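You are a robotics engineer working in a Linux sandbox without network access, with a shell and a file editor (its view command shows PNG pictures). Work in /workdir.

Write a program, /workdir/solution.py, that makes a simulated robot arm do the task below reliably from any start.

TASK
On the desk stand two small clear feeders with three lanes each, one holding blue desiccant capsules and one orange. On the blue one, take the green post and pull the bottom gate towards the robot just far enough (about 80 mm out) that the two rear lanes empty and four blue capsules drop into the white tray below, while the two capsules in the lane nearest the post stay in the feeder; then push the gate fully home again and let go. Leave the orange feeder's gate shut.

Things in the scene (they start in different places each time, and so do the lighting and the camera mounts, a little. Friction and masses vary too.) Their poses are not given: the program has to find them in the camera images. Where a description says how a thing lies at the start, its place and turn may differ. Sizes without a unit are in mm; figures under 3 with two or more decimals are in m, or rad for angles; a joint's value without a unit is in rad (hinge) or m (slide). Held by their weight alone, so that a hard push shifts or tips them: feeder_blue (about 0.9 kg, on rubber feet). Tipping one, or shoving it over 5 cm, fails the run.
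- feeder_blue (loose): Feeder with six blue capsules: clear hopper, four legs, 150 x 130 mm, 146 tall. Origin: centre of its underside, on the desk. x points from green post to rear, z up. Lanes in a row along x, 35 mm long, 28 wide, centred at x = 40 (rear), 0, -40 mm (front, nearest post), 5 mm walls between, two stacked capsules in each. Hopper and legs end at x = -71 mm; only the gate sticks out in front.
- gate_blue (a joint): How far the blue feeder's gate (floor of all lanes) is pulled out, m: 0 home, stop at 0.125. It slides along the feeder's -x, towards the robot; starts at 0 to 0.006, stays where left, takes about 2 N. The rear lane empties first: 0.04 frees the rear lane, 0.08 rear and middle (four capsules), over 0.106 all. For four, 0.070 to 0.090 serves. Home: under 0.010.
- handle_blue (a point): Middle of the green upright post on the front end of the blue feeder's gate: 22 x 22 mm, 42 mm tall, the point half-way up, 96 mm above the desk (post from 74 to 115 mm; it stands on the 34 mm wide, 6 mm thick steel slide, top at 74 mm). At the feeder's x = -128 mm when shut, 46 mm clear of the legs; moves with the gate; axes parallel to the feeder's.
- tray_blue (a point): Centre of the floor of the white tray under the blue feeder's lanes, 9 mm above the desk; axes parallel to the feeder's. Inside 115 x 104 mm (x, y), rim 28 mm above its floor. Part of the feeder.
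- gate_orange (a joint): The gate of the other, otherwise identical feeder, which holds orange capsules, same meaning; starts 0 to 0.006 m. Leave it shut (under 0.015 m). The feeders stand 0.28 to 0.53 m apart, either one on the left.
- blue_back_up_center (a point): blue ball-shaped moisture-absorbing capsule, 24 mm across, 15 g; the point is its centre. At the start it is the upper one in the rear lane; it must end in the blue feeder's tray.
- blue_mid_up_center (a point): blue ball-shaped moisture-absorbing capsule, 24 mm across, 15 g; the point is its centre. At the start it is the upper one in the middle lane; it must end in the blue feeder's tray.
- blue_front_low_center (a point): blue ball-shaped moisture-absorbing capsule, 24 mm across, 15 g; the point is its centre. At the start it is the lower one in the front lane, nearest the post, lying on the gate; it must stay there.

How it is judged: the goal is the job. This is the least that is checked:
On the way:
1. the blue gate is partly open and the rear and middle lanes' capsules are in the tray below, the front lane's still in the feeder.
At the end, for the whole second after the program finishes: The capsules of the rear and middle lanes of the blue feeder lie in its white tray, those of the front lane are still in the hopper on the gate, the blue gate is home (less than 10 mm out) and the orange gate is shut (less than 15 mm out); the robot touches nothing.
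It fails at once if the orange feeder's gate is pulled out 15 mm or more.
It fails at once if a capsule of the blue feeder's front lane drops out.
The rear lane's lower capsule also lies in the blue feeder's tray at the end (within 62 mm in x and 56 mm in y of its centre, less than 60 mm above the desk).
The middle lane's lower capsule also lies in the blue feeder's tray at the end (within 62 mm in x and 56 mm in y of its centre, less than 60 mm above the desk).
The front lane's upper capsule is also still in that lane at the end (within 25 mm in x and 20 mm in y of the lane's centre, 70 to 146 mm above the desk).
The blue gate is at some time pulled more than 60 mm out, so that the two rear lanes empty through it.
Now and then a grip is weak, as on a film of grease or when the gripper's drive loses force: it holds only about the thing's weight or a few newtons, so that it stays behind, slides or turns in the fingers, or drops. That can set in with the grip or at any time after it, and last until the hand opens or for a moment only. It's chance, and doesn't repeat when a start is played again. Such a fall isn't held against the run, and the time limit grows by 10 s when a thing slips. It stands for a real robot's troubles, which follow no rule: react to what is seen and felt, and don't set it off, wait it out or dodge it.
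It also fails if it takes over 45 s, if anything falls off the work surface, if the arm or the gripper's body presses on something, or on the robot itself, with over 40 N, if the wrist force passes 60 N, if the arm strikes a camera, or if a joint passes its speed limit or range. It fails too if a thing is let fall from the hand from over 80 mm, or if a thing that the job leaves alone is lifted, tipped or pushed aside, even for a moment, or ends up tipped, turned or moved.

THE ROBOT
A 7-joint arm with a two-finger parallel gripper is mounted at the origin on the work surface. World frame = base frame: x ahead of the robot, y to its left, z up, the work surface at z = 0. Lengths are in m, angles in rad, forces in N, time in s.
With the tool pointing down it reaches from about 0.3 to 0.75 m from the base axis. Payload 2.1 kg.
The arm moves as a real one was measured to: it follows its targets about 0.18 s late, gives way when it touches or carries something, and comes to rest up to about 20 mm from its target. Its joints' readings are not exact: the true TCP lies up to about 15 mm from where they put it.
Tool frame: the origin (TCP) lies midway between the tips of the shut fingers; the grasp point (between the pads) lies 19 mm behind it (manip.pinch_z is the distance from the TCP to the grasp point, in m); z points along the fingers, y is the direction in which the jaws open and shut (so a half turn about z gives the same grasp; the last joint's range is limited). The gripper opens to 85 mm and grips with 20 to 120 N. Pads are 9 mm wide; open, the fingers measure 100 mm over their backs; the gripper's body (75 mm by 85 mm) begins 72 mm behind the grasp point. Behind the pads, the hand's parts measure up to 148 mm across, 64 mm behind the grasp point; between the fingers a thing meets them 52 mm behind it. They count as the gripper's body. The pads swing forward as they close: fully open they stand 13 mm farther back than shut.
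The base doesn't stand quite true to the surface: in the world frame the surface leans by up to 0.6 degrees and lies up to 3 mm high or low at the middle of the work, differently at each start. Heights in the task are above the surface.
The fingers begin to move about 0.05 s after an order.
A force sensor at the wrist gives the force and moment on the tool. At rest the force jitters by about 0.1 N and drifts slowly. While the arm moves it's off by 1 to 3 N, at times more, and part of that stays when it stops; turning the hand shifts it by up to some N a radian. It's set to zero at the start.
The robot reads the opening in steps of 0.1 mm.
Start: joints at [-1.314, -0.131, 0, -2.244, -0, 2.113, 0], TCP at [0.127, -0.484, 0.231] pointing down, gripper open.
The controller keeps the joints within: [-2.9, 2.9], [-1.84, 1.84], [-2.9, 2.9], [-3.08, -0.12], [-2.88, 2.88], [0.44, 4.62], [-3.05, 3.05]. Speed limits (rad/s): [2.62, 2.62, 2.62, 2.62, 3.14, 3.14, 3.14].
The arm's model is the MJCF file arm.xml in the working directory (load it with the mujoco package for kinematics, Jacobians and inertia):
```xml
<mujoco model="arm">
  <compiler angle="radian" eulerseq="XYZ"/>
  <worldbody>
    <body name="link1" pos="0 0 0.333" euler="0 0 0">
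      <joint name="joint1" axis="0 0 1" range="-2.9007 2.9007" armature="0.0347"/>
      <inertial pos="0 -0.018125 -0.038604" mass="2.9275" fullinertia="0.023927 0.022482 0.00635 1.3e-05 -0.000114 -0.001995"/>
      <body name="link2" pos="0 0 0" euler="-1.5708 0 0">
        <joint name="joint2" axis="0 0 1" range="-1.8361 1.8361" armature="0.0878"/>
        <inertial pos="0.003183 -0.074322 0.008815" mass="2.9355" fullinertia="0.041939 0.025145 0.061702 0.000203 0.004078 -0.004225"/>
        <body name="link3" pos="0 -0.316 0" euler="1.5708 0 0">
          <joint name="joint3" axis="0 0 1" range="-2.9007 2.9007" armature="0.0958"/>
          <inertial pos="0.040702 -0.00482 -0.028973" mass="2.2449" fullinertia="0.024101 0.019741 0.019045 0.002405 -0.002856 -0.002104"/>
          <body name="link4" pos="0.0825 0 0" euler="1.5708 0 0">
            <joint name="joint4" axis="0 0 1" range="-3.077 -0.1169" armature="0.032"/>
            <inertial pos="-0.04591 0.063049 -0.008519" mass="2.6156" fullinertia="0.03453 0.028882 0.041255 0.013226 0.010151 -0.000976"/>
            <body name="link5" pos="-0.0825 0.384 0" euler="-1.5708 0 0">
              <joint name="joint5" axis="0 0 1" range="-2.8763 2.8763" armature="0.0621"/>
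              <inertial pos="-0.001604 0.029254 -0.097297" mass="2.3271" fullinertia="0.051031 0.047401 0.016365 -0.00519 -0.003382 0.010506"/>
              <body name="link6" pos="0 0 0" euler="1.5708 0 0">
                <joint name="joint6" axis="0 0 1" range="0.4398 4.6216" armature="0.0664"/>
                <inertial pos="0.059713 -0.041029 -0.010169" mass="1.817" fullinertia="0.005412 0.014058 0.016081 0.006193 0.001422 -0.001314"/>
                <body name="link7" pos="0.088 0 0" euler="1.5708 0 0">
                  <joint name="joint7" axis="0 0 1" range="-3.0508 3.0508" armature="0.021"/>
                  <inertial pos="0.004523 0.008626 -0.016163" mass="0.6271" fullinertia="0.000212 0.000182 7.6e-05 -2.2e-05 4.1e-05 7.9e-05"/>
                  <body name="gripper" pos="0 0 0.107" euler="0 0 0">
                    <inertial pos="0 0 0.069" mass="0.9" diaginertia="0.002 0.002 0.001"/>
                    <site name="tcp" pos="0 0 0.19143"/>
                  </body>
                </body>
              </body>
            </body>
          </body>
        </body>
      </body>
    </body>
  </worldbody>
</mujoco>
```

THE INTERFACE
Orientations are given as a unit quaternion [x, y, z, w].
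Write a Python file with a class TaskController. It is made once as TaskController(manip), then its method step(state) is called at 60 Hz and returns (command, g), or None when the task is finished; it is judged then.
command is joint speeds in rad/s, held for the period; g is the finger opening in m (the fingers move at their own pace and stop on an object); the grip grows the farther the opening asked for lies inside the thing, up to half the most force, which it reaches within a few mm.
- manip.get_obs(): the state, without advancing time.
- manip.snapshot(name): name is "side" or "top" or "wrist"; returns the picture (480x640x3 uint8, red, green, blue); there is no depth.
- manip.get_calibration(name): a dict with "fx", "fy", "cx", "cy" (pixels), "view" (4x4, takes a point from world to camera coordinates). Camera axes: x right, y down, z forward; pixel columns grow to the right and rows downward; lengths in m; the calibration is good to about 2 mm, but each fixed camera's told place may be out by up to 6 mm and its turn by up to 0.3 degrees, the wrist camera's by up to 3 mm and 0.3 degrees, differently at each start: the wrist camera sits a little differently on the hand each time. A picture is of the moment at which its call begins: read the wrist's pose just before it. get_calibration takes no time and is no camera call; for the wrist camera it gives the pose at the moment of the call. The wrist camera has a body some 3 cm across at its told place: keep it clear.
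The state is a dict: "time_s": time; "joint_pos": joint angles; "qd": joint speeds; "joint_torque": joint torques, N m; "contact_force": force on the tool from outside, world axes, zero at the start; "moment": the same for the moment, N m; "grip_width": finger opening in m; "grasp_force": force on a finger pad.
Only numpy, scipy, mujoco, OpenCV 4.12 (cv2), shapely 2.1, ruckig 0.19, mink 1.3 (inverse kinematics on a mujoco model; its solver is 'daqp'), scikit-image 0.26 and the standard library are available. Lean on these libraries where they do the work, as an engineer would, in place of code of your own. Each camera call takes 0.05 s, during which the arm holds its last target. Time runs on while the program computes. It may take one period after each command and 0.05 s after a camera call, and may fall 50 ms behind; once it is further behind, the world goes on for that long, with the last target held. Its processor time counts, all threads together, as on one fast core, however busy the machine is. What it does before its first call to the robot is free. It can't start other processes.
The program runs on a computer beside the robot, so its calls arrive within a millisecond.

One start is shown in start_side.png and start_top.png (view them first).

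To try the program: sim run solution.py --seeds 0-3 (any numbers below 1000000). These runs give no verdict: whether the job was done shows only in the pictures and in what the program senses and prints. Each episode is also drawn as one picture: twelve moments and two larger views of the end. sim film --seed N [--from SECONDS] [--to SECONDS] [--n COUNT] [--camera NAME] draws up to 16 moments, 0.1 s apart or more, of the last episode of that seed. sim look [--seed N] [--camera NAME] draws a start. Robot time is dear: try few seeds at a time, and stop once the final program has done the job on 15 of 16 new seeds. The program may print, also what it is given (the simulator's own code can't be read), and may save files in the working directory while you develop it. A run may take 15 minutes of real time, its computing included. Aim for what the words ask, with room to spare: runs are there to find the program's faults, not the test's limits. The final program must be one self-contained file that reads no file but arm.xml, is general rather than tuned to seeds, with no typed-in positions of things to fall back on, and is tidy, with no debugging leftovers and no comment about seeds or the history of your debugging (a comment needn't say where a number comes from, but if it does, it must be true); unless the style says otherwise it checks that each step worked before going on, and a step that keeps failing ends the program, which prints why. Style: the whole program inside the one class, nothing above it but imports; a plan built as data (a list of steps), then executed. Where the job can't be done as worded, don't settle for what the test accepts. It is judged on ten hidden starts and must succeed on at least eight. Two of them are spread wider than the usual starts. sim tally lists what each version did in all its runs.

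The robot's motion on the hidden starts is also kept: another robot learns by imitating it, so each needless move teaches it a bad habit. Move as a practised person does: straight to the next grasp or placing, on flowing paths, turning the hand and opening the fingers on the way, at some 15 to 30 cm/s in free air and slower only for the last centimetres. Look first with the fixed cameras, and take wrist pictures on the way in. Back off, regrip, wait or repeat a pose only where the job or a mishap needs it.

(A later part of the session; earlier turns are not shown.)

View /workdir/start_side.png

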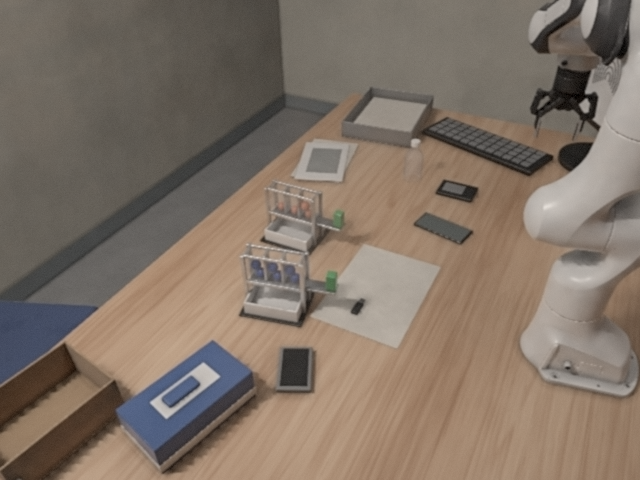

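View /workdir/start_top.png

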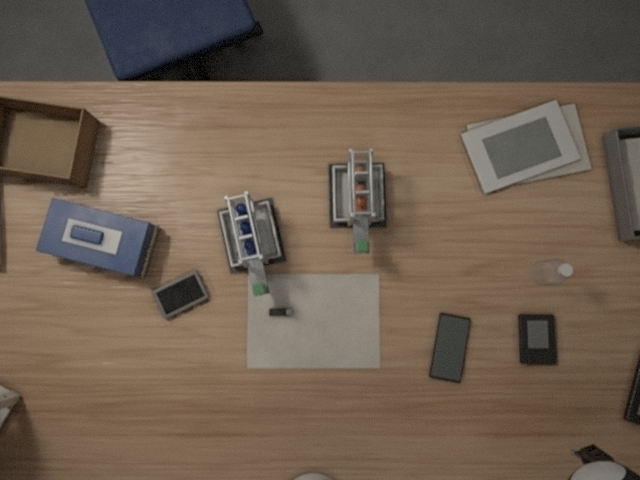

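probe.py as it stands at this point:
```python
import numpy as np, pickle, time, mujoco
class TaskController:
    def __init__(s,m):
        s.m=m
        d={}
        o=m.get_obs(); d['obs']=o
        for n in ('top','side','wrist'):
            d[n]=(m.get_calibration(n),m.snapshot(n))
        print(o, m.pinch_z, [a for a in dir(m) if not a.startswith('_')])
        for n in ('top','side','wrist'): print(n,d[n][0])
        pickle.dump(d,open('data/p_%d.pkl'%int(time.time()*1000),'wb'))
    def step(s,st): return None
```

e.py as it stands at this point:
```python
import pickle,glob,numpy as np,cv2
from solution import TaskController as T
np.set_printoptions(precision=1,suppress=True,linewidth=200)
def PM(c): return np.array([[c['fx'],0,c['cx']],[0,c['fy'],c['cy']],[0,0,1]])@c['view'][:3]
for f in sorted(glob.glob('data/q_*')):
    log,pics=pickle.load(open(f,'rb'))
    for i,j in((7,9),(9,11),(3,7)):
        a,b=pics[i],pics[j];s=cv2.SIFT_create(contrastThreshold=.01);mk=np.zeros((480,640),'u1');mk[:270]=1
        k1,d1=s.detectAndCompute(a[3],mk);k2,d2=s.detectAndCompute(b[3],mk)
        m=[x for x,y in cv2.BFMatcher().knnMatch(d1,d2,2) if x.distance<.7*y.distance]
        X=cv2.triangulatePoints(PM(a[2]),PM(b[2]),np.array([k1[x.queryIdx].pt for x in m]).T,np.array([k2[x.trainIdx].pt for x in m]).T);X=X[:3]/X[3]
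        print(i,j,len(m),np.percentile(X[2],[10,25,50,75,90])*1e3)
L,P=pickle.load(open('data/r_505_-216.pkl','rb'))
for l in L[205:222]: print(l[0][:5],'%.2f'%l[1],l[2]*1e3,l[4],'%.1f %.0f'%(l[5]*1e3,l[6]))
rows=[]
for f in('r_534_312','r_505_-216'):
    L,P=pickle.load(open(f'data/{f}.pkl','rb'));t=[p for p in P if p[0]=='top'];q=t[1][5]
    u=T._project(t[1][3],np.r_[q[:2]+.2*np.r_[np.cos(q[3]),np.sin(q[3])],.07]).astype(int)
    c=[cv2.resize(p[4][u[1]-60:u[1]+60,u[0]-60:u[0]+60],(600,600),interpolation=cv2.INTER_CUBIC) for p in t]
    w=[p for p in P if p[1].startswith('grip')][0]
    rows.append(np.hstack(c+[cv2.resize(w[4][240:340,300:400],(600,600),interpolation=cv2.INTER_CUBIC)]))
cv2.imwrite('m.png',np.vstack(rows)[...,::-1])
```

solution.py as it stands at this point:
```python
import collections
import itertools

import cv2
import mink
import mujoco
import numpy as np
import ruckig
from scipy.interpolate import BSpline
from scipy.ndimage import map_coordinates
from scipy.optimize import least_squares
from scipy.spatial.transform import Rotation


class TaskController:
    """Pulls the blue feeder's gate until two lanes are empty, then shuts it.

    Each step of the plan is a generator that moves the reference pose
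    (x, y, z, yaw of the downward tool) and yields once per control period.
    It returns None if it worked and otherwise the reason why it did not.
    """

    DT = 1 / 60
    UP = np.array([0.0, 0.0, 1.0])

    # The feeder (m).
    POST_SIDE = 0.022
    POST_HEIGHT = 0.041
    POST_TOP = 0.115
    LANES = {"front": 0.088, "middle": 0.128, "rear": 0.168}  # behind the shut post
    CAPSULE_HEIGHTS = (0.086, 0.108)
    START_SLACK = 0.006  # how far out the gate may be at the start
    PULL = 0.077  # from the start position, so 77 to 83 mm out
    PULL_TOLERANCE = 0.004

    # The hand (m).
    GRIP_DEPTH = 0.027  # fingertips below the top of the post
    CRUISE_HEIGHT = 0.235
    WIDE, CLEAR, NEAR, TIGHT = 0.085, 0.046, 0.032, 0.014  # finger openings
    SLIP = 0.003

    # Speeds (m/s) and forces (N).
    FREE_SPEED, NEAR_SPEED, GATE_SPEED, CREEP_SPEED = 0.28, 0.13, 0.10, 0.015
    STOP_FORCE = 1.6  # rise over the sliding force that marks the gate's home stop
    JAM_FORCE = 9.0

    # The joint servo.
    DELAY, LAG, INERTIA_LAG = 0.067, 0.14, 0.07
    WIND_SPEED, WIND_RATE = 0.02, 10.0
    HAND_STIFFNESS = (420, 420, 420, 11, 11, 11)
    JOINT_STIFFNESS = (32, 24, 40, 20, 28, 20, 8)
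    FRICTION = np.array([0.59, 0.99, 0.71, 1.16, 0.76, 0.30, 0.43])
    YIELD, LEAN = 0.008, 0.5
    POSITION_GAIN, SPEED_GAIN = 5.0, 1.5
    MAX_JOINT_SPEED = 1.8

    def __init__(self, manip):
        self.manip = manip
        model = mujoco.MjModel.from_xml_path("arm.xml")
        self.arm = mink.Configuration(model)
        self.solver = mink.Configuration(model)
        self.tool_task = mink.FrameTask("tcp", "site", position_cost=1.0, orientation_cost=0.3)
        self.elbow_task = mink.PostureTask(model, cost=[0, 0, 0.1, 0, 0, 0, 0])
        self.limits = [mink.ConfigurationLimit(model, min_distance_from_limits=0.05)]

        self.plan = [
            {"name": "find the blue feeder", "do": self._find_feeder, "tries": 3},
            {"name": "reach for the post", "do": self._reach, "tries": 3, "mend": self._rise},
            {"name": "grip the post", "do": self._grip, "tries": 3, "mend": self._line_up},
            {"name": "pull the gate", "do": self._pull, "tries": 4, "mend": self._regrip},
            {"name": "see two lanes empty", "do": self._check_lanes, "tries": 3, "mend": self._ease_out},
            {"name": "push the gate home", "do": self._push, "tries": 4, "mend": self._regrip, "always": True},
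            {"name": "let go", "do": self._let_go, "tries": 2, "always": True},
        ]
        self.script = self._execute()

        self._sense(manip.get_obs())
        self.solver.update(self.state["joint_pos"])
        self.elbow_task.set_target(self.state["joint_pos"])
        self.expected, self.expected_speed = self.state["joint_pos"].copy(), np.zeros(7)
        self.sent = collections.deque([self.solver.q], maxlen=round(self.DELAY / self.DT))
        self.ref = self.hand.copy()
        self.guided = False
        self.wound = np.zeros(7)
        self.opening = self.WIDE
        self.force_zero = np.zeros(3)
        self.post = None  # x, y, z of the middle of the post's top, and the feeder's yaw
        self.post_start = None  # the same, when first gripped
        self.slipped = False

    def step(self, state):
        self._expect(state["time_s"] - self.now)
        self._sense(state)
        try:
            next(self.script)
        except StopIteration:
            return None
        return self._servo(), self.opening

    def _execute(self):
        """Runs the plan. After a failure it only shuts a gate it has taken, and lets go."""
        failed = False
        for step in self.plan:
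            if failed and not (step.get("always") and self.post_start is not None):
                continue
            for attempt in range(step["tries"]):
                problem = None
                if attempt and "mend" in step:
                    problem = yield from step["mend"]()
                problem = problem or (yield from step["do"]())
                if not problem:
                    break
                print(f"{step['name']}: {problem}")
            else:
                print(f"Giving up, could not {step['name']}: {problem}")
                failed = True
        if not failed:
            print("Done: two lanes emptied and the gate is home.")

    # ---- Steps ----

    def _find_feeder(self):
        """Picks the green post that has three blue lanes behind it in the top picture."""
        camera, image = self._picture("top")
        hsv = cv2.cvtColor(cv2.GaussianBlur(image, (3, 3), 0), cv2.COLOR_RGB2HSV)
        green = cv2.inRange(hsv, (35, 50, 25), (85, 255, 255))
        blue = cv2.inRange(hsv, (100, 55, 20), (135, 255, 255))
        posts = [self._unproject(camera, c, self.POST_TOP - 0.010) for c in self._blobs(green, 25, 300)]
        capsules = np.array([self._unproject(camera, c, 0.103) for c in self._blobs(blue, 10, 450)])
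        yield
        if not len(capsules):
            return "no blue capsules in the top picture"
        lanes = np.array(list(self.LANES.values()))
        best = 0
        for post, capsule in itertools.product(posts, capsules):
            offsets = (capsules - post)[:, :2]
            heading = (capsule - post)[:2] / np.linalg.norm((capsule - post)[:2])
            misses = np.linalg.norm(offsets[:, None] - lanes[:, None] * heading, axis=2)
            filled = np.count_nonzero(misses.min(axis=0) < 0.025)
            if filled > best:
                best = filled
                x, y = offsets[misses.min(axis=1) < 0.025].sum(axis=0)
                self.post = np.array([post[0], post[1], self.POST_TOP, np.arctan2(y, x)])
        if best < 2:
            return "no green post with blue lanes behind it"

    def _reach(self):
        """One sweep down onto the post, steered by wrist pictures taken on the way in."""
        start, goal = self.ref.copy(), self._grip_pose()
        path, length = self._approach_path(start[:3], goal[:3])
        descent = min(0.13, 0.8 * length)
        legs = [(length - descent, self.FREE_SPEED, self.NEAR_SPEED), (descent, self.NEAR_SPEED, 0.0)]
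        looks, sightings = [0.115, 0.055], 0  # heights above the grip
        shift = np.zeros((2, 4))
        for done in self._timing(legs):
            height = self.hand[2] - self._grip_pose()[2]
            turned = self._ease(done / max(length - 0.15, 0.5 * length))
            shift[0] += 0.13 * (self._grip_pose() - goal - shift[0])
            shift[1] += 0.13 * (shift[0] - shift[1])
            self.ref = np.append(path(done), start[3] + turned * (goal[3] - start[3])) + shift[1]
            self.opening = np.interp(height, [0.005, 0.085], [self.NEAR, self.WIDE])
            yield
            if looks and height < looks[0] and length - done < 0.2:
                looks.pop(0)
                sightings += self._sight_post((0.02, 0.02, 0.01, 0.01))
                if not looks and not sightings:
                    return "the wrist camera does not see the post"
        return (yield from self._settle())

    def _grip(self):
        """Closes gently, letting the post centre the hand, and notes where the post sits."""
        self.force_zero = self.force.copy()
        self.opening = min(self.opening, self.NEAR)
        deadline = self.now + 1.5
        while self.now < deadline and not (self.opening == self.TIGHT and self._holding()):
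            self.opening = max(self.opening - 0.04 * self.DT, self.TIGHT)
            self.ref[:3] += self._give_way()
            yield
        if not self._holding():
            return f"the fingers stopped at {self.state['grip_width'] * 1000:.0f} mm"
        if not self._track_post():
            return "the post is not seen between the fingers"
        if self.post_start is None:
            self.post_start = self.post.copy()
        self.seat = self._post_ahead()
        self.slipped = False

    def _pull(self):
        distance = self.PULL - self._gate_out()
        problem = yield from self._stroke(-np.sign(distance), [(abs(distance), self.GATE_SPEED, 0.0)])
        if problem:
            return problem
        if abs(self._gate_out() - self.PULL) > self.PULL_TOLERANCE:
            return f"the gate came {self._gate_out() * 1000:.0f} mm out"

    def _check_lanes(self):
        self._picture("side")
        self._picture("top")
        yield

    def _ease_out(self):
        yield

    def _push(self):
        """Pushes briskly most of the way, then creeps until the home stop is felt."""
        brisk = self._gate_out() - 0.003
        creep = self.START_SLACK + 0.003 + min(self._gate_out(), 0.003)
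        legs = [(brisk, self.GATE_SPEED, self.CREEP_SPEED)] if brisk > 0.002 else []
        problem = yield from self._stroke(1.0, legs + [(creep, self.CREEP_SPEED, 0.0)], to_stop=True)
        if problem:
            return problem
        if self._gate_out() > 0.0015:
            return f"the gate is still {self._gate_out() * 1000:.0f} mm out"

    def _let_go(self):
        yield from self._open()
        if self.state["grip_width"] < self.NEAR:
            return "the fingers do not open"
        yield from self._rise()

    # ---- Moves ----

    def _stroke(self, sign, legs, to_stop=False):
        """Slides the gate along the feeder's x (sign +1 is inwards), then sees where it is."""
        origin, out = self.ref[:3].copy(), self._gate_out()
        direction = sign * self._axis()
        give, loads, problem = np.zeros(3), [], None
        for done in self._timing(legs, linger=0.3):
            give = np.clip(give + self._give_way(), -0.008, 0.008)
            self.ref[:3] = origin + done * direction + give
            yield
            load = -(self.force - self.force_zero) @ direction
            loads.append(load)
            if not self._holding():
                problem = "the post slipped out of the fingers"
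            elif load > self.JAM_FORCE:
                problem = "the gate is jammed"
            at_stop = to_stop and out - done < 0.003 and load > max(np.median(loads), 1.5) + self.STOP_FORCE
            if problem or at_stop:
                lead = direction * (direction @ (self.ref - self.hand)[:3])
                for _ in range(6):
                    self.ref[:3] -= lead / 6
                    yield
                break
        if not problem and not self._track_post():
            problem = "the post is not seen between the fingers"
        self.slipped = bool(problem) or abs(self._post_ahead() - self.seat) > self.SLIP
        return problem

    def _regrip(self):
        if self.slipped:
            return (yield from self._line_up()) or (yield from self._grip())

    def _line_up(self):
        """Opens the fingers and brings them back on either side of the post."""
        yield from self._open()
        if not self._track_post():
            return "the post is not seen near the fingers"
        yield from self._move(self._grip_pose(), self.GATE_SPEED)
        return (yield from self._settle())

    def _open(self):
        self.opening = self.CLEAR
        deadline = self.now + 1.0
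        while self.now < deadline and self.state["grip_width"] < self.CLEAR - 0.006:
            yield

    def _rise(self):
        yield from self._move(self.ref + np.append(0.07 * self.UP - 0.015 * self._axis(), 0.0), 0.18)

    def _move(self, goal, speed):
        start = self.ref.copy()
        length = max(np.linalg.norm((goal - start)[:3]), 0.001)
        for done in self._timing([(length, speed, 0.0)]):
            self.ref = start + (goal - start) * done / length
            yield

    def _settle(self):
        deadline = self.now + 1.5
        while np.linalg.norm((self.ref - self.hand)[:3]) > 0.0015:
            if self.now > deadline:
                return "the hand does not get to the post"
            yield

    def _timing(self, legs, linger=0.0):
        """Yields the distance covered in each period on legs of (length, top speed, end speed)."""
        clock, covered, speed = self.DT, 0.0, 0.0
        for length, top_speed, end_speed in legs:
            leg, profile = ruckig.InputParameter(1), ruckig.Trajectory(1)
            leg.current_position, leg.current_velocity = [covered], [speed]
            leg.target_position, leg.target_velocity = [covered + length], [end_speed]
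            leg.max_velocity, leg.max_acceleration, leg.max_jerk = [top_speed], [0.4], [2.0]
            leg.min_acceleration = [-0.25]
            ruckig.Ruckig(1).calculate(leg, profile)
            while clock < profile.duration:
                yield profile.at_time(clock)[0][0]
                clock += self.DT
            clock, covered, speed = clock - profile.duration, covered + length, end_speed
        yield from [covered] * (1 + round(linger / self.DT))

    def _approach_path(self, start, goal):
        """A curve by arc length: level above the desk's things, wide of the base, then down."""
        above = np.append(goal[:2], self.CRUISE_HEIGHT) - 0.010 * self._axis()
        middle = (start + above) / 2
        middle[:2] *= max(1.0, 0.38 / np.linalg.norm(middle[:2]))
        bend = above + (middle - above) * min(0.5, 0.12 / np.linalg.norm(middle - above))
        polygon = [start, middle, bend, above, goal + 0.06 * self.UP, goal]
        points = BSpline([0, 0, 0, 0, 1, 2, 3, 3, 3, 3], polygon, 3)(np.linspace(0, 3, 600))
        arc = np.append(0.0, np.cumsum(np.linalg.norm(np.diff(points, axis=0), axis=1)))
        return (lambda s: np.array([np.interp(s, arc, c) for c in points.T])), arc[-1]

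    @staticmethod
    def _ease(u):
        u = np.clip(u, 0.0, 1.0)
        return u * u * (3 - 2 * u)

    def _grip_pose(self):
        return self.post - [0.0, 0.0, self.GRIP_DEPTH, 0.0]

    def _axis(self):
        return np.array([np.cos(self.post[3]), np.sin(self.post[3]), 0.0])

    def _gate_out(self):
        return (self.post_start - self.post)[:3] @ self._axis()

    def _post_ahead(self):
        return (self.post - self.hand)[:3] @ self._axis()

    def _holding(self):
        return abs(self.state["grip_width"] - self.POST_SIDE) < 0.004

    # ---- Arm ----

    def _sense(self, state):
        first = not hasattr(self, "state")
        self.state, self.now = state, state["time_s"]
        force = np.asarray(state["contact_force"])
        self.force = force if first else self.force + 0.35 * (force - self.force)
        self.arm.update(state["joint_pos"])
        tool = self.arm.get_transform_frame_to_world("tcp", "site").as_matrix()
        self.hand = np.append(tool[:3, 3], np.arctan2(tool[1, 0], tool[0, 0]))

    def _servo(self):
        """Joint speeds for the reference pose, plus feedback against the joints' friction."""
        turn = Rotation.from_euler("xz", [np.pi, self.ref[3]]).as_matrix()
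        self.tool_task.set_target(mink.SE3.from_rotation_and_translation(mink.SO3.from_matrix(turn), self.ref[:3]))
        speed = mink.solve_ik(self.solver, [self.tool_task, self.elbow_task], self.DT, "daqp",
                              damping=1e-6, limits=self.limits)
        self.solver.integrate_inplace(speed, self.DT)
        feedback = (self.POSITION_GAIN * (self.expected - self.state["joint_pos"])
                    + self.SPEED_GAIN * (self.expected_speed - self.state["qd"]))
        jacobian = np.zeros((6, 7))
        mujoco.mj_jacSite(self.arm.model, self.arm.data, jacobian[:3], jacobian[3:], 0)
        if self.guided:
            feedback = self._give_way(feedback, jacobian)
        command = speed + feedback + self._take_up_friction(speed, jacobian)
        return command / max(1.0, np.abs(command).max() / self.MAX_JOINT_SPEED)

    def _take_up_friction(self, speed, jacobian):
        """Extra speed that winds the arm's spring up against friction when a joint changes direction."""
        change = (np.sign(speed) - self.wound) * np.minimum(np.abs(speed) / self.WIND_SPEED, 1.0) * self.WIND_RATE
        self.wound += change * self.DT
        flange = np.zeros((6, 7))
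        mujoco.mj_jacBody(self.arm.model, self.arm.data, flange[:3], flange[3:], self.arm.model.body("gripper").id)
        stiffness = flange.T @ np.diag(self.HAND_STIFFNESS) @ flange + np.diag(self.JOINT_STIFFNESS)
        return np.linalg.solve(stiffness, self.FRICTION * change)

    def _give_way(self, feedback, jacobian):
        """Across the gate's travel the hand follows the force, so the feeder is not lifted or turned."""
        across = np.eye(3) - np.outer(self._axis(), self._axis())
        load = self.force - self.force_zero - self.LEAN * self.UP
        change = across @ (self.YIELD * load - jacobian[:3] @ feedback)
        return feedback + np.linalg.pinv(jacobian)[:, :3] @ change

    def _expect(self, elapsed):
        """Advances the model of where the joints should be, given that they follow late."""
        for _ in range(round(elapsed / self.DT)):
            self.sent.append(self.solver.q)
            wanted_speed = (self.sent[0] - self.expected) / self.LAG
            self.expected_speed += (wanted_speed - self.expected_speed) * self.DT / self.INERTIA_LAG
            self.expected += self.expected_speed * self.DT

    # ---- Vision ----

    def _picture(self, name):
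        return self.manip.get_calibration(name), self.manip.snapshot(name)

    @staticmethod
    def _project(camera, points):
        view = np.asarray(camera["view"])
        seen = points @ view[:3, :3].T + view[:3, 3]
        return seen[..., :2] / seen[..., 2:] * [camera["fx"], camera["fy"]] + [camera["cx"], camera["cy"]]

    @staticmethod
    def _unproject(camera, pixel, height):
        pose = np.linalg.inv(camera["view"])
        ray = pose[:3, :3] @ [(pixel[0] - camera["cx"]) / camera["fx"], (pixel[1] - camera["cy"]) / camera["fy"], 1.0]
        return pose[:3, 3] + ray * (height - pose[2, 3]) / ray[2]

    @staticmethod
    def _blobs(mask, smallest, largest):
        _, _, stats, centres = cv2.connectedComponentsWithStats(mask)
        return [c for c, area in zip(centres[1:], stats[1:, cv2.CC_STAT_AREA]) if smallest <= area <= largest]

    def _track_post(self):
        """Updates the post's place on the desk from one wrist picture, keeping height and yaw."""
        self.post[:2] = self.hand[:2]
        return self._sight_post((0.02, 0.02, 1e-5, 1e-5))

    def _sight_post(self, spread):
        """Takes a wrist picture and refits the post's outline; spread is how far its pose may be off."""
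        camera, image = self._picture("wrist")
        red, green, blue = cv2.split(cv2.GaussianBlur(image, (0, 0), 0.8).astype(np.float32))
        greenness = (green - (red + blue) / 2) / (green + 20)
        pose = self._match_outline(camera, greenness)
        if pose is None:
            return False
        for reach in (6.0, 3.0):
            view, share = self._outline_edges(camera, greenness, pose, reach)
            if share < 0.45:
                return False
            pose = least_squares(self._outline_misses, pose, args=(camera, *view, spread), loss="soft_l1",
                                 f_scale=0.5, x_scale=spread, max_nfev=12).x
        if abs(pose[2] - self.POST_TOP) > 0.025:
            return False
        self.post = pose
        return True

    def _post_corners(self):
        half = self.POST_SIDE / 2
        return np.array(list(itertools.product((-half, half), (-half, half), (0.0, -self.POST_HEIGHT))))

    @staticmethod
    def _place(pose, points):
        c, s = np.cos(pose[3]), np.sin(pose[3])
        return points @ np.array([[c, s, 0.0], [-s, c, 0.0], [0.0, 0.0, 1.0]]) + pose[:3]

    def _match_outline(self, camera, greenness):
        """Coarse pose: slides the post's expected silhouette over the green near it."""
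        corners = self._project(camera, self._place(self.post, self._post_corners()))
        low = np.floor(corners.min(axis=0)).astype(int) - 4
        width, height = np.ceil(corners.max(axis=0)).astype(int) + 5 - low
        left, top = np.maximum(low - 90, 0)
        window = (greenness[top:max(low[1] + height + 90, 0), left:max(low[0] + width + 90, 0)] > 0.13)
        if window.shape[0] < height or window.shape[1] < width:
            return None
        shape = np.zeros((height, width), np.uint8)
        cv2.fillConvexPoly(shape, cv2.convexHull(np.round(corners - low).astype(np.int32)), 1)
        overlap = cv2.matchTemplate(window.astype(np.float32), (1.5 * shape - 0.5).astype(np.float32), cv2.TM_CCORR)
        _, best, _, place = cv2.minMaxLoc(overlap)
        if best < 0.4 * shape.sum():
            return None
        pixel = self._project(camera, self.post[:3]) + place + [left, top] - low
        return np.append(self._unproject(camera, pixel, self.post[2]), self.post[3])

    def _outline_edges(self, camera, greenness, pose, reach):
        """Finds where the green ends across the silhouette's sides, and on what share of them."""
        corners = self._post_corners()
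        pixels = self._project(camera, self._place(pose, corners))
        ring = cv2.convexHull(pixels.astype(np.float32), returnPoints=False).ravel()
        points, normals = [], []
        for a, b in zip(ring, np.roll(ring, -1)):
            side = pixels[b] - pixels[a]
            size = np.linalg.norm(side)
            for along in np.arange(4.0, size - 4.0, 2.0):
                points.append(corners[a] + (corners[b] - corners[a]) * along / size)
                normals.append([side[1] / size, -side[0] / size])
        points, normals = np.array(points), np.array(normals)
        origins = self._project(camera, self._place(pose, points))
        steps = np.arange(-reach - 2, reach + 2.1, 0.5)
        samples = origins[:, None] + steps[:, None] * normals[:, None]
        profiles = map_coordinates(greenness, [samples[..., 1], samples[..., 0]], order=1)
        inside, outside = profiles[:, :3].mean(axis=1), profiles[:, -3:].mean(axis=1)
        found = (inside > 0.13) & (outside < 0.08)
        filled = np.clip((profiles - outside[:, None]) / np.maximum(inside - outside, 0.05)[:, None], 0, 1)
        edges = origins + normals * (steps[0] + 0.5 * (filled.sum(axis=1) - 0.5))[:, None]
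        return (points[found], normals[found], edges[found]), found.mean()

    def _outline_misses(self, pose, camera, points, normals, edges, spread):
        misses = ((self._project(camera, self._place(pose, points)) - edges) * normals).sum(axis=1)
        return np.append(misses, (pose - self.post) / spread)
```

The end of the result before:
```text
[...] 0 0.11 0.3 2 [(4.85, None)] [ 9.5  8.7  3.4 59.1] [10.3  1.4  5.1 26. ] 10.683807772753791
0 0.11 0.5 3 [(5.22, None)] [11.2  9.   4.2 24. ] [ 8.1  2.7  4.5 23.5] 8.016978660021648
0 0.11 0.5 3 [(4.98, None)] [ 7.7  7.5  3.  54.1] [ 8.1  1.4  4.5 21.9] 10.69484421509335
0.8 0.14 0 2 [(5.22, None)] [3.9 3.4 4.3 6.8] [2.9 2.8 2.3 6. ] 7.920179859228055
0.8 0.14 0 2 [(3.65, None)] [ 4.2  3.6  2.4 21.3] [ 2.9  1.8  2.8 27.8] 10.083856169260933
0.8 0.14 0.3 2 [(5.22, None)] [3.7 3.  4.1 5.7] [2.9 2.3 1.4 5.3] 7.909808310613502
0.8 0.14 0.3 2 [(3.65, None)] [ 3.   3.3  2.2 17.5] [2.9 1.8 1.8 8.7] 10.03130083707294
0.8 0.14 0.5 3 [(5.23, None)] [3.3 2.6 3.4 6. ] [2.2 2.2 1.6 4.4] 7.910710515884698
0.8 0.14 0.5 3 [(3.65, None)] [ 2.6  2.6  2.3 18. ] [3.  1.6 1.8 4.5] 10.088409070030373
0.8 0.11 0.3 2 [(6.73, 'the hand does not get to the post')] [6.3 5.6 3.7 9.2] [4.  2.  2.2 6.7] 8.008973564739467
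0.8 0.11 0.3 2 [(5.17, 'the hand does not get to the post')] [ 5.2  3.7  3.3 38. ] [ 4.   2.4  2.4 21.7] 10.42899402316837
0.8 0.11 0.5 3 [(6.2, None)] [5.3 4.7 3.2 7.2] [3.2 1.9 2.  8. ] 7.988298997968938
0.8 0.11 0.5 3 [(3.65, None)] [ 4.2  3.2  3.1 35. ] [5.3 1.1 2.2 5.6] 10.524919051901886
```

```bash
cd /workdir; cat > solution.py <<'E'
import collections
import itertools

import cv2
import mink
import mujoco
import numpy as np
import ruckig
from scipy.interpolate import BSpline
from scipy.ndimage import map_coordinates
from scipy.optimize import least_squares
from scipy.spatial.transform import Rotation


class TaskController:
    """Pulls the blue feeder's gate until two lanes are empty, then shuts it.

    Each step of the plan is a generator that moves the reference pose
    (x, y, z, yaw of the downward tool) and yields once per control period.
    It returns None if it worked and otherwise the reason why it did not.
    """

    DT = 1 / 60
    UP = np.array([0.0, 0.0, 1.0])

    # The feeder (m).
    POST_SIDE, POST_HEIGHT, POST_TOP = 0.022, 0.041, 0.115
    POST_OUTLINE = 0.021  # the green looks a little narrower than the post is
    LANES = {"front": 0.088, "middle": 0.128, "rear": 0.168}  # behind the shut post
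    CAPSULE_HEIGHTS = (0.086, 0.108)
    REAR_PART = ((0.100, 0.200), (-0.062, 0.062), (0.0, 0.035))  # x, y, z ranges of the tray's rear
    HOPPER = ((0.100, 0.200), (-0.022, 0.022), (0.0, 0.146))
    START_SLACK = 0.006  # how far out the gate may be at the start
    PULL = 0.077  # from the start position, so 77 to 83 mm out
    PULL_TOLERANCE = 0.004
    MOST_DRAG = 0.030

    # The hand (m).
    GRIP_DEPTH = 0.023  # fingertips below the top of the post
    CRUISE_HEIGHT = 0.235
    WIDE, CLEAR, NEAR, TIGHT = 0.085, 0.046, 0.036, 0.014  # finger openings
    SLIP = 0.003

    # Speeds (m/s) and forces (N).
    FREE_SPEED, NEAR_SPEED, GATE_SPEED, CREEP_SPEED = 0.28, 0.13, 0.09, 0.015
    STOP_FORCE = 1.3  # rise over the sliding force that marks the gate's home stop
    JAM_FORCE = 9.0
    LEAN = 0.7  # slight pressure down on the post, which keeps the feeder on its feet
    YIELD = 0.004  # m/s per N across the gate's travel

    # The arm's response, and the joint servo built on it.
    DELAY, LAG, INERTIA_LAG = 0.067, 0.145, 0.07
    HAND_STIFFNESS = (420, 420, 420, 11, 11, 11)
    JOINT_STIFFNESS = (32, 24, 40, 20, 28, 20, 8)
    FRICTION = np.array([0.41, 0.69, 0.50, 0.81, 0.53, 0.21, 0.30])  # N m, the part that is made up for
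    WIND_SPEED, WIND_RATE = 0.02, 10.0
    POSITION_GAIN, SPEED_GAIN = 3.0, 0.4
    MAX_JOINT_SPEED = 1.8

    def __init__(self, manip):
        self.manip = manip
        self.plan = [
            {"name": "find the blue feeder", "do": self._find_feeder, "tries": 3},
            {"name": "reach for the post", "do": self._reach, "tries": 3, "mend": self._rise},
            {"name": "grip the post", "do": self._grip, "tries": 3, "mend": self._line_up},
            {"name": "pull the gate", "do": self._pull, "tries": 4, "mend": self._regrip},
            {"name": "see two lanes empty", "do": self._check_lanes, "tries": 2, "mend": self._ease_out},
            {"name": "push the gate home", "do": self._push, "tries": 4, "mend": self._regrip, "always": True},
            {"name": "let go", "do": self._let_go, "tries": 2, "always": True},
        ]
        self.script = self._execute()

        model = mujoco.MjModel.from_xml_path("arm.xml")
        self.arm = mink.Configuration(model)
        self.solver = mink.Configuration(model)
        self.tool_task = mink.FrameTask("tcp", "site", position_cost=1.0, orientation_cost=0.3)
        self.elbow_task = mink.PostureTask(model, cost=[0, 0, 0.1, 0, 0, 0, 0])
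        self.limits = [mink.ConfigurationLimit(model, min_distance_from_limits=0.05)]

        self.force, self.force_zero = np.zeros(3), np.zeros(3)
        self._sense(manip.get_obs())
        joints = np.array(self.state["joint_pos"])
        self.solver.update(joints)
        self.elbow_task.set_target(joints)
        self.sent = collections.deque([joints], maxlen=round(self.DELAY / self.DT))
        self.expected, self.expected_speed = joints.copy(), np.zeros(7)
        self.wound = np.zeros(7)
        self.ref = self.hand.copy()
        self.opening = self.WIDE
        self.guided = False  # whether the gate, not the servo, steers the hand sideways

        self.post = None  # x, y, z of the middle of the post's top, and the feeder's yaw
        self.post_start = None  # the same, when first gripped
        self.seat = 0.0  # how far ahead of the fingertips the post was when last gripped
        self.slipped = False
        self.views = {}  # what each fixed camera saw of the feeder, at the start and last
        self.feeder_shift = 0.0  # how far the feeder itself has moved along its x

    def step(self, state):
        self._expect(state["time_s"] - self.now)
        self._sense(state)
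        try:
            next(self.script)
        except StopIteration:
            return None
        return self._servo(), self.opening

    def _execute(self):
        """Runs the plan. After a failure it only shuts a gate it has taken, and lets go."""
        failed = False
        for step in self.plan:
            if failed and not (step.get("always") and self.guided):
                continue
            for attempt in range(step["tries"]):
                problem = None
                if attempt and "mend" in step:
                    problem = yield from step["mend"]()
                problem = problem or (yield from step["do"]())
                if not problem:
                    break
                print(f"{step['name']}: {problem}")
            else:
                print(f"Giving up, could not {step['name']}: {problem}")
                failed = True
        if not failed:
            print("Done: two lanes emptied and the gate is home.")

    # ---- Steps ----

    def _find_feeder(self):
        """Picks the green post that has blue lanes behind it in the top picture."""
        camera, image = self._picture("top")
        hsv = cv2.cvtColor(cv2.GaussianBlur(image, (3, 3), 0), cv2.COLOR_RGB2HSV)
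        green = cv2.inRange(hsv, (35, 50, 25), (85, 255, 255))
        blue = cv2.inRange(hsv, (100, 55, 20), (135, 255, 255))
        posts = [self._unproject(camera, c, self.POST_TOP - 0.010) for c in self._blobs(green, 25, 300)]
        capsules = np.array([self._unproject(camera, c, 0.103) for c in self._blobs(blue, 10, 450)])
        lanes = np.array(list(self.LANES.values()))
        best = 0
        for post, capsule in itertools.product(posts, capsules):
            offsets = (capsules - post)[:, :2]
            heading = (capsule - post)[:2] / np.linalg.norm((capsule - post)[:2])
            misses = np.linalg.norm(offsets[:, None] - lanes[:, None] * heading, axis=2)
            filled = np.count_nonzero(misses.min(axis=0) < 0.025)
            if filled > best:
                best = filled
                x, y = offsets[misses.min(axis=1) < 0.025].sum(axis=0)
                self.post = np.array([post[0], post[1], self.POST_TOP, np.arctan2(y, x)])
        if best < 2:
            yield
            return "no green post with blue lanes behind it"
        self._note_feeder("top", camera, image)
        self._note_feeder("side", *self._picture("side"))

    def _reach(self):
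        """One sweep down onto the post, steered by wrist pictures taken on the way in."""
        start, goal = self.ref.copy(), self._grip_pose()
        path, length = self._approach_path(start[:3], goal[:3])
        descent = min(0.13, 0.8 * length)
        legs = [(length - descent, self.FREE_SPEED, self.NEAR_SPEED), (descent, self.NEAR_SPEED, 0.0)]
        look_heights, sightings = [0.115, 0.060], 0
        rough, shift = np.zeros(4), np.zeros(4)
        for done in self._timing(legs, linger=0.2):
            turned = np.clip(done / max(length - 0.15, 0.5 * length), 0.0, 1.0)
            yaw = start[3] + turned ** 2 * (3 - 2 * turned) * (goal[3] - start[3])
            rough += 0.13 * (self._grip_pose() - goal - rough)
            shift += 0.13 * (rough - shift)
            self.ref = np.append(path(done), yaw) + shift
            height = self.hand[2] - self._grip_pose()[2]
            self.opening = np.interp(height, [0.005, 0.085], [self.NEAR, self.WIDE])
            yield
            if look_heights and height < look_heights[0] and length - done < 0.2:
                look_heights.pop(0)
                sightings += self._sight_post(spread=(0.02, 0.02, 0.01, 0.01))
                if not look_heights and not sightings:
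                    yield from self._brake(self.UP)
                    return "the wrist camera does not see the post"
        return (yield from self._settle())

    def _grip(self):
        """Closes gently, letting the post centre the hand, and notes where the post sits."""
        self.opening = min(self.opening, self.NEAR)
        deadline = self.now + 1.5
        while self.now < deadline and not (self.opening == self.TIGHT and self._holding()):
            self.opening = max(self.opening - 0.05 * self.DT, self.TIGHT)
            self.guided = self.state["grip_width"] < self.POST_SIDE + 0.007
            if not self.guided:
                self.force_zero += 0.3 * (self.force - self.force_zero)
            yield
        if not self._holding():
            return f"the fingers stopped at {self.state['grip_width'] * 1000:.0f} mm"
        if not self._track_post():
            return "the post is not seen between the fingers"
        if self.post_start is None:
            self.post_start = self.post.copy()
        self.seat = self._post_ahead()
        self.slipped = False

    def _pull(self):
        if abs(self.feeder_shift) > self.MOST_DRAG:
            return "the feeder comes along with the gate"
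        distance = self.PULL - self._gate_out()
        problem = yield from self._stroke(-np.sign(distance), [(abs(distance), self.GATE_SPEED, 0.0)])
        if not problem and abs(self._gate_out() - self.PULL) > self.PULL_TOLERANCE:
            problem = f"the gate came {self._gate_out() * 1000:.0f} mm out"
        return problem

    def _check_lanes(self):
        """A lane counts as full while both fixed cameras see much of the blue it had at the start."""
        yield
        for lane in ("middle", "rear"):
            if min(self._blue_left(view, lane) for view in self.views.values()) > 0.55:
                return f"the {lane} lane is still full"

    def _push(self):
        """Pushes briskly most of the way, then creeps until the home stop is felt."""
        out = self._gate_out()
        brisk = max(out - 0.003, 0.0)
        legs = [(brisk, self.GATE_SPEED, self.CREEP_SPEED)] if brisk else []
        legs.append((max(out - brisk + self.START_SLACK + 0.001, 0.001), self.CREEP_SPEED, 0.0))
        problem = yield from self._stroke(1.0, legs, to_stop=True)
        if not problem and self._gate_out() > 0.0015:
            problem = f"the gate is still {self._gate_out() * 1000:.0f} mm out"
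        return problem

    def _let_go(self):
        yield from self._open()
        if self.state["grip_width"] < self.NEAR:
            return "the fingers do not open"
        yield from self._rise()

    # ---- Remedies ----

    def _regrip(self):
        if self.slipped:
            return (yield from self._line_up()) or (yield from self._grip())

    def _line_up(self):
        """Opens the fingers and brings them back on either side of the post."""
        yield from self._open()
        if not self._track_post():
            return "the post is not seen near the fingers"
        yield from self._move(self._grip_pose(), self.GATE_SPEED)
        return (yield from self._settle())

    def _ease_out(self):
        return (yield from self._regrip()) or (yield from self._stroke(-1.0, [(0.003, self.CREEP_SPEED, 0.0)]))

    # ---- Moves ----

    def _stroke(self, sign, legs, to_stop=False):
        """Slides the gate along the feeder's x (sign +1 is inwards), then sees where it is."""
        origin, hand_origin, out = self.ref[:3].copy(), self.hand[:3].copy(), self._gate_out()
        direction = sign * self._axis()
        origin += direction * (direction @ (hand_origin - origin))
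        loads, problem = [], None
        for done in self._timing(legs, linger=0.25):
            self.ref[:3] = origin + done * direction
            yield
            load = -(self.force - self.force_zero) @ direction
            loads.append(load)
            if not self._holding():
                problem = "the post slipped out of the fingers"
            elif load > self.JAM_FORCE:
                problem = "the gate is jammed"
            near_home = to_stop and out - direction @ (self.hand[:3] - hand_origin) < 0.002
            if problem or (near_home and load > max(np.median(loads), 1.5) + self.STOP_FORCE):
                yield from self._brake(direction)
                break
        if not problem and not self._track_post():
            problem = "the post is not seen between the fingers"
        self.slipped = bool(problem) or abs(self._post_ahead() - self.seat) > self.SLIP
        if not problem:
            self._track_feeder()
        return problem

    def _brake(self, direction):
        """Takes back the lead that the reference has over the hand."""
        lead = direction * (direction @ (self.ref - self.hand)[:3])
        for _ in range(8):
            self.ref[:3] -= lead / 8
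            yield

    def _open(self):
        self.opening, self.guided = self.CLEAR, False
        deadline = self.now + 1.0
        while self.now < deadline and self.state["grip_width"] < self.NEAR + 0.002:
            yield

    def _rise(self):
        yield from self._move(self.ref + np.append(0.07 * self.UP - 0.015 * self._axis(), 0.0), 0.18)

    def _move(self, goal, speed):
        start = self.ref.copy()
        length = max(np.linalg.norm((goal - start)[:3]), 0.001)
        for done in self._timing([(length, speed, 0.0)], linger=0.15):
            self.ref = start + (goal - start) * done / length
            yield

    def _settle(self):
        deadline = self.now + 0.5
        while self.now < deadline and np.linalg.norm((self.ref - self.hand)[:3]) > 0.003:
            yield
        if np.linalg.norm((self.ref - self.hand)[:3]) > 0.006:
            return "the hand does not get to the post"

    def _timing(self, legs, linger):
        """Yields the distance covered in each period on legs of (length, top speed, end speed)."""
        clock, covered, speed = self.DT, 0.0, 0.0
        for length, top_speed, end_speed in legs:
            leg, profile = ruckig.InputParameter(1), ruckig.Trajectory(1)
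            leg.current_position, leg.current_velocity = [covered], [speed]
            leg.target_position, leg.target_velocity = [covered + length], [end_speed]
            leg.max_velocity, leg.max_jerk = [top_speed], [2.0]
            leg.max_acceleration, leg.min_acceleration = [0.4], [-0.25]
            ruckig.Ruckig(1).calculate(leg, profile)
            while clock < profile.duration:
                yield profile.at_time(clock)[0][0]
                clock += self.DT
            clock, covered, speed = clock - profile.duration, covered + length, end_speed
        yield from [covered] * round(linger / self.DT)

    def _approach_path(self, start, goal):
        """A curve by arc length: level above the desk's things, wide of the base, then down."""
        above = np.append(goal[:2], self.CRUISE_HEIGHT) - 0.010 * self._axis()
        middle = (start + above) / 2
        middle[:2] *= max(1.0, 0.38 / np.linalg.norm(middle[:2]))
        bend = above + (middle - above) * min(0.5, 0.12 / np.linalg.norm(middle - above))
        polygon = [start, middle, bend, above, goal + 0.06 * self.UP, goal]
        points = BSpline([0, 0, 0, 0, 1, 2, 3, 3, 3, 3], polygon, 3)(np.linspace(0, 3, 600))
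        arc = np.append(0.0, np.cumsum(np.linalg.norm(np.diff(points, axis=0), axis=1)))
        return (lambda s: np.array([np.interp(s, arc, c) for c in points.T])), arc[-1]

    def _grip_pose(self):
        return self.post - [0.0, 0.0, self.GRIP_DEPTH, 0.0]

    def _axis(self):
        return np.array([np.cos(self.post[3]), np.sin(self.post[3]), 0.0])

    def _gate_out(self):
        """How far the gate is out, counted from where it was when first gripped."""
        if self.post_start is None:
            return 0.0
        return (self.post_start - self.post)[:3] @ self._axis() + self.feeder_shift

    def _post_ahead(self):
        return (self.post - self.hand)[:3] @ self._axis()

    def _holding(self):
        return abs(self.state["grip_width"] - self.POST_SIDE) < 0.004

    # ---- Arm ----

    def _sense(self, state):
        self.state, self.now = state, state["time_s"]
        self.force += 0.35 * (state["contact_force"] - self.force)
        self.arm.update(state["joint_pos"])
        tool = self.arm.get_transform_frame_to_world("tcp", "site").as_matrix()
        self.hand = np.append(tool[:3, 3], np.arctan2(tool[1, 0], tool[0, 0]))

    def _expect(self, elapsed):
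        """Advances the model of where the joints should be, given that they follow late."""
        for _ in range(round(elapsed / self.DT)):
            self.sent.append(self.solver.q)
            wanted_speed = (self.sent[0] - self.expected) / self.LAG
            self.expected_speed += (wanted_speed - self.expected_speed) * self.DT / self.INERTIA_LAG
            self.expected += self.expected_speed * self.DT

    def _servo(self):
        """Joint speeds for the reference pose, plus what it takes to keep the arm on it."""
        turn = mink.SO3.from_matrix(Rotation.from_euler("xz", [np.pi, self.ref[3]]).as_matrix())
        self.tool_task.set_target(mink.SE3.from_rotation_and_translation(turn, self.ref[:3]))
        speed = mink.solve_ik(self.solver, [self.tool_task, self.elbow_task], self.DT, "daqp",
                              damping=1e-6, limits=self.limits)
        self.solver.integrate_inplace(speed, self.DT)
        feedback = (self.POSITION_GAIN * (self.expected - self.state["joint_pos"])
                    + self.SPEED_GAIN * (self.expected_speed - self.state["qd"]))
        if self.guided:
            feedback = self._give_way(feedback)
        command = speed + feedback + self._take_up_friction(speed)
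        return command / max(1.0, np.abs(command).max() / self.MAX_JOINT_SPEED)

    def _give_way(self, feedback):
        """Across the gate's travel the hand follows the force, so the feeder is not lifted or turned."""
        jacobian = np.zeros((6, 7))
        mujoco.mj_jacSite(self.arm.model, self.arm.data, jacobian[:3], jacobian[3:], self.arm.model.site("tcp").id)
        across = np.eye(3) - np.outer(self._axis(), self._axis())
        load = self.force - self.force_zero - self.LEAN * self.UP
        change = across @ (self.YIELD * load - jacobian[:3] @ feedback)
        return feedback + np.linalg.pinv(jacobian)[:, :3] @ change

    def _take_up_friction(self, speed):
        """Extra speed that winds the arm's spring up against friction when a joint changes direction."""
        change = (np.sign(speed) - self.wound) * np.minimum(np.abs(speed) / self.WIND_SPEED, 1.0) * self.WIND_RATE
        self.wound += change * self.DT
        flange = np.zeros((6, 7))
        mujoco.mj_jacBody(self.arm.model, self.arm.data, flange[:3], flange[3:], self.arm.model.body("gripper").id)
        stiffness = flange.T @ np.diag(self.HAND_STIFFNESS) @ flange + np.diag(self.JOINT_STIFFNESS)
        return np.linalg.solve(stiffness, self.FRICTION * change)

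    # ---- Pictures and geometry ----

    def _picture(self, name):
        return self.manip.get_calibration(name), self.manip.snapshot(name)

    @staticmethod
    def _project(camera, points):
        view = np.asarray(camera["view"])
        seen = points @ view[:3, :3].T + view[:3, 3]
        return seen[..., :2] / seen[..., 2:] * [camera["fx"], camera["fy"]] + [camera["cx"], camera["cy"]]

    @staticmethod
    def _unproject(camera, pixel, height):
        pose = np.linalg.inv(camera["view"])
        x, y = (pixel[0] - camera["cx"]) / camera["fx"], (pixel[1] - camera["cy"]) / camera["fy"]
        ray = pose[:3, :3] @ [x, y, 1.0]
        return pose[:3, 3] + ray * (height - pose[2, 3]) / ray[2]

    @staticmethod
    def _place(pose, points):
        c, s = np.cos(pose[3]), np.sin(pose[3])
        return points @ np.array([[c, s, 0.0], [-s, c, 0.0], [0.0, 0.0, 1.0]]) + pose[:3]

    @staticmethod
    def _blobs(mask, smallest, largest):
        _, _, stats, centres = cv2.connectedComponentsWithStats(mask)
        return [c for c, area in zip(centres[1:], stats[1:, cv2.CC_STAT_AREA]) if smallest <= area <= largest]

    @staticmethod
    def _greenness(image):
        red, green, blue = cv2.split(cv2.GaussianBlur(image, (0, 0), 0.8).astype(np.float32))
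        return (green - (red + blue) / 2) / (green + 20)

    # ---- The feeder in the fixed cameras ----

    def _note_feeder(self, name, camera, image):
        """Keeps the start picture, with the feeder's pose fitted to this camera's view of the post."""
        pose = self._match_outline(camera, self._greenness(image), margin=12)
        pose = (self.post if pose is None else pose) * [1, 1, 0, 1]
        self.views[name] = {"camera": camera, "pose": pose, "first": image, "last": image}

    def _track_feeder(self):
        """Measures how far the feeder has been moved, in the fixed camera that sees it best."""
        for name, view in self.views.items():
            view["last"] = self.manip.snapshot(name)
        score, shift = max(self._feeder_match(view) for view in self.views.values())
        if score > 0.5:
            self.feeder_shift = shift

    def _feeder_match(self, view):
        """Slides the start picture of the feeder's rear over the last one: (match, shift along x)."""
        camera, size, margin = view["camera"], 100, 24
        centre = self._place(view["pose"], np.array([0.150, 0.0, 0.070]))
        pixel = self._project(camera, centre)
        mask = np.zeros((size, size), np.uint8)
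        for box in (self.REAR_PART, self.HOPPER):
            corners = self._project(camera, self._place(view["pose"], np.array(list(itertools.product(*box)))))
            cv2.fillConvexPoly(mask, cv2.convexHull(np.round(corners - pixel + size / 2).astype(np.int32)), 1)

        def detail(image, side):
            grey = cv2.getRectSubPix(cv2.cvtColor(image, cv2.COLOR_RGB2GRAY), (side, side), tuple(np.round(pixel)))
            grey = np.log(grey.astype(np.float32) + 20)
            return cv2.GaussianBlur(grey, (0, 0), 0.7) - cv2.GaussianBlur(grey, (0, 0), 2.5)

        scores = cv2.matchTemplate(detail(view["last"], size + 2 * margin), detail(view["first"], size),
                                   cv2.TM_CCORR_NORMED, mask=mask)
        scores = cv2.resize(np.nan_to_num(scores), None, fx=5, fy=5, interpolation=cv2.INTER_CUBIC)
        _, score, _, place = cv2.minMaxLoc(scores)
        moved = self._unproject(camera, pixel + (np.array(place) - 2) / 5 - margin, centre[2]) - centre
        return score, moved @ self._axis()

    def _blue_left(self, view, lane):
        """How blue a lane's capsule places are in the last picture, as a share of the start's."""
        def blueness(image, shift):
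            places = np.array([[self.LANES[lane] + shift, 0.0, z] for z in self.CAPSULE_HEIGHTS])
            patches = [cv2.getRectSubPix(image, (5, 5), tuple(pixel)).mean(axis=(0, 1))
                       for pixel in self._project(view["camera"], self._place(view["pose"], places))]
            return np.mean([(blue - green) / (green + 20) for _, green, blue in patches]) + 0.08

        return blueness(view["last"], self.feeder_shift) / max(blueness(view["first"], 0.0), 0.02)

    # ---- The post in the wrist camera ----

    def _track_post(self):
        """Updates where the post is near the fingers, keeping its height and yaw."""
        self.post[:2] = self.hand[:2]
        return self._sight_post(spread=(0.02, 0.02, 1e-5, 1e-5))

    def _sight_post(self, spread):
        """Takes a wrist picture and refits the post's outline; spread is how far its pose may be off."""
        camera, image = self._picture("wrist")
        greenness = self._greenness(image)
        pose = self._match_outline(camera, greenness, margin=90)
        if pose is None:
            return False
        for reach in (6.0, 3.0):
            edges, share = self._outline_edges(camera, greenness, pose, reach)
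            if share < 0.45:
                return False
            pose = least_squares(self._outline_misses, pose, args=(camera, *edges, spread), loss="soft_l1",
                                 f_scale=0.5, x_scale=spread, max_nfev=12).x
        if abs(pose[2] - self.POST_TOP) > 0.025:
            return False
        self.post = pose
        return True

    def _post_corners(self):
        half = self.POST_OUTLINE / 2
        return np.array(list(itertools.product((-half, half), (-half, half), (0.0, -self.POST_HEIGHT))))

    def _match_outline(self, camera, greenness, margin):
        """Coarse pose: slides the post's expected silhouette over the green within margin pixels."""
        corners = self._project(camera, self._place(self.post, self._post_corners()))
        low = np.floor(corners.min(axis=0)).astype(int) - 4
        width, height = np.ceil(corners.max(axis=0)).astype(int) + 5 - low
        left, top = np.maximum(low - margin, 0)
        right, bottom = np.maximum(low + [width, height] + margin, 0)
        window = (greenness[top:bottom, left:right] > 0.13).astype(np.float32)
        if window.shape[0] < height or window.shape[1] < width:
            return None
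        shape = np.zeros((height, width), np.float32)
        cv2.fillConvexPoly(shape, cv2.convexHull(np.round(corners - low).astype(np.int32)), 1)
        _, best, _, place = cv2.minMaxLoc(cv2.matchTemplate(window, 1.5 * shape - 0.5, cv2.TM_CCORR))
        if best < 0.4 * shape.sum():
            return None
        pixel = self._project(camera, self.post[:3]) + place + [left, top] - low
        return np.append(self._unproject(camera, pixel, self.post[2]), self.post[3])

    def _outline_edges(self, camera, greenness, pose, reach):
        """Finds where the green ends across the silhouette's sides, and on what share of them."""
        corners = self._post_corners()
        pixels = self._project(camera, self._place(pose, corners))
        ring = cv2.convexHull(pixels.astype(np.float32), returnPoints=False).ravel()
        points, normals = [], []
        for a, b in zip(ring, np.roll(ring, -1)):
            side = pixels[b] - pixels[a]
            size = np.linalg.norm(side)
            for along in np.arange(4.0, size - 4.0, 2.0):
                points.append(corners[a] + (corners[b] - corners[a]) * along / size)
                normals.append([side[1] / size, -side[0] / size])
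        points, normals = np.array(points), np.array(normals)
        origins = self._project(camera, self._place(pose, points))
        steps = np.arange(-reach - 2, reach + 2.1, 0.5)
        samples = origins[:, None] + steps[:, None] * normals[:, None]
        profiles = map_coordinates(greenness, [samples[..., 1], samples[..., 0]], order=1)
        inside, outside = profiles[:, :3].mean(axis=1), profiles[:, -3:].mean(axis=1)
        found = (inside > 0.13) & (outside < 0.08)
        filled = np.clip((profiles - outside[:, None]) / np.maximum(inside - outside, 0.05)[:, None], 0, 1)
        edges = origins + normals * (steps[0] + 0.5 * (filled.sum(axis=1) - 0.5))[:, None]
        return (points[found], normals[found], edges[found]), found.mean()

    def _outline_misses(self, pose, camera, points, normals, edges, spread):
        misses = ((self._project(camera, self._place(pose, points)) - edges) * normals).sum(axis=1)
        return np.append(misses, (pose - self.post) / spread)
E
sed -i 's/view\["last"\] = self.manip.snapshot(name)/_, view["last"] = self._picture(name)/' solution.py
python - <<'E'
s=open('wrap.txt').read()
s=s.replace("def _sight_post(s,sp):\n        r=super()._sight_post(sp)","def _sight_post(s,spread):\n        r=super()._sight_post(spread)")
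s=s.replace("'Fmax',s.fm)","'Fmin',s.fn,'Fmax',s.fm)").replace("s.fm=np.zeros(3);","s.fm=np.zeros(3);s.fn=np.zeros(3);").replace("s.fm=np.maximum(s.fm,abs(F))","s.fm=np.maximum(s.fm,F);s.fn=np.minimum(s.fn,F)")
s=s.replace("    def step(s,st):","""    def _track_feeder(s):
        super()._track_feeder()
        print('   feeder',[(n,'%.2f %.1f'%(a,b*1e3),[round(float(s._blue_left(v,l)),2) for l in s.LANES]) for n,v in s.views.items() for a,b in [s._feeder_match(v)]])
    def step(s,st):""")
s=s.replace("if r is None: pickle.dump((s.L,s.P)","if r is None: [s._picture(n) for n in('side','top')];pickle.dump((s.L,s.P)")
open('wrap.txt','w').write(s)
E
cat > f.py <<'E'
import pickle,numpy as np,time
from solution import TaskController as T
class M:
    def get_obs(s): return dict(time_s=0,joint_pos=np.array([-1.314,-.131,0,-2.247,0,2.113,0]),contact_force=np.zeros(3),grip_width=.085)
    def get_calibration(s,n): return s.p[n][0]
    def snapshot(s,n): return s.p[n][1]
import glob
for q,r in zip(sorted(glob.glob('data/q_*')),('r_534_312','r_505_-216')):
    pics=pickle.load(open(q,'rb'))[1];L,P=pickle.load(open(f'data/{r}.pkl','rb'))
    m=M();c=T(m);m.p={p[0]:p[2:] for p in pics[:2]};t=time.time();list(c._find_feeder());print(time.time()-t,c.post,[v['pose'] for v in c.views.values()])
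    for pp in({p[0]:p[2:] for p in pics[-2:]},{p[0]:p[3:5] for p in P}):
        m.p=pp;t=time.time();c._track_feeder();print(time.time()-t,[(n,c._feeder_match(v),[round(float(c._blue_left(v,l)),2) for l in c.LANES]) for n,v in c.views.items()])
E
OMP_NUM_THREADS=1 python f.py
```

```text
0.009994029998779297 [ 0.52068319  0.31749996  0.115      -0.25411101] [array([ 0.52274758,  0.32360881,  0.        , -0.25411101]), array([ 0.51100028,  0.31449713,  0.        , -0.25411101])]
0.005570173263549805 [('top', (0.990944504737854, np.float64(9.35023859491546e-17)), [0.97, 1.01, 1.03]), ('side', (0.6757924556732178, np.float64(0.0010757331094801243)), [-0.05, 0.88, 1.0])]
0.004050731658935547 [('top', (0.8155301213264465, np.float64(-0.02165181438663617)), [0.88, 1.01, 0.52]), ('side', (0.808241069316864, np.float64(-0.02208454953023873)), [1.14, 1.17, 0.23])]
0.00532841682434082 [ 0.49005457 -0.19969039  0.115       0.25580214] [array([ 0.49005457, -0.19969039,  0.        ,  0.25580214]), array([ 0.49158361, -0.20944873,  0.        ,  0.25580214])]
0.004446268081665039 [('top', (0.9949982166290283, np.float64(-2.1068274859275435e-17)), [1.02, 0.99, 0.98]), ('side', (0.9748862981796265, np.float64(7.931867545126686e-17)), [1.05, 1.02, 1.03])]
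0.004014730453491211 [('top', (0.8294563293457031, np.float64(-0.001070468555322815)), [1.03, 0.02, -0.0]), ('side', (0.819320559501648, np.float64(-0.0010504909649571214)), [1.06, -0.05, -0.1])]
```

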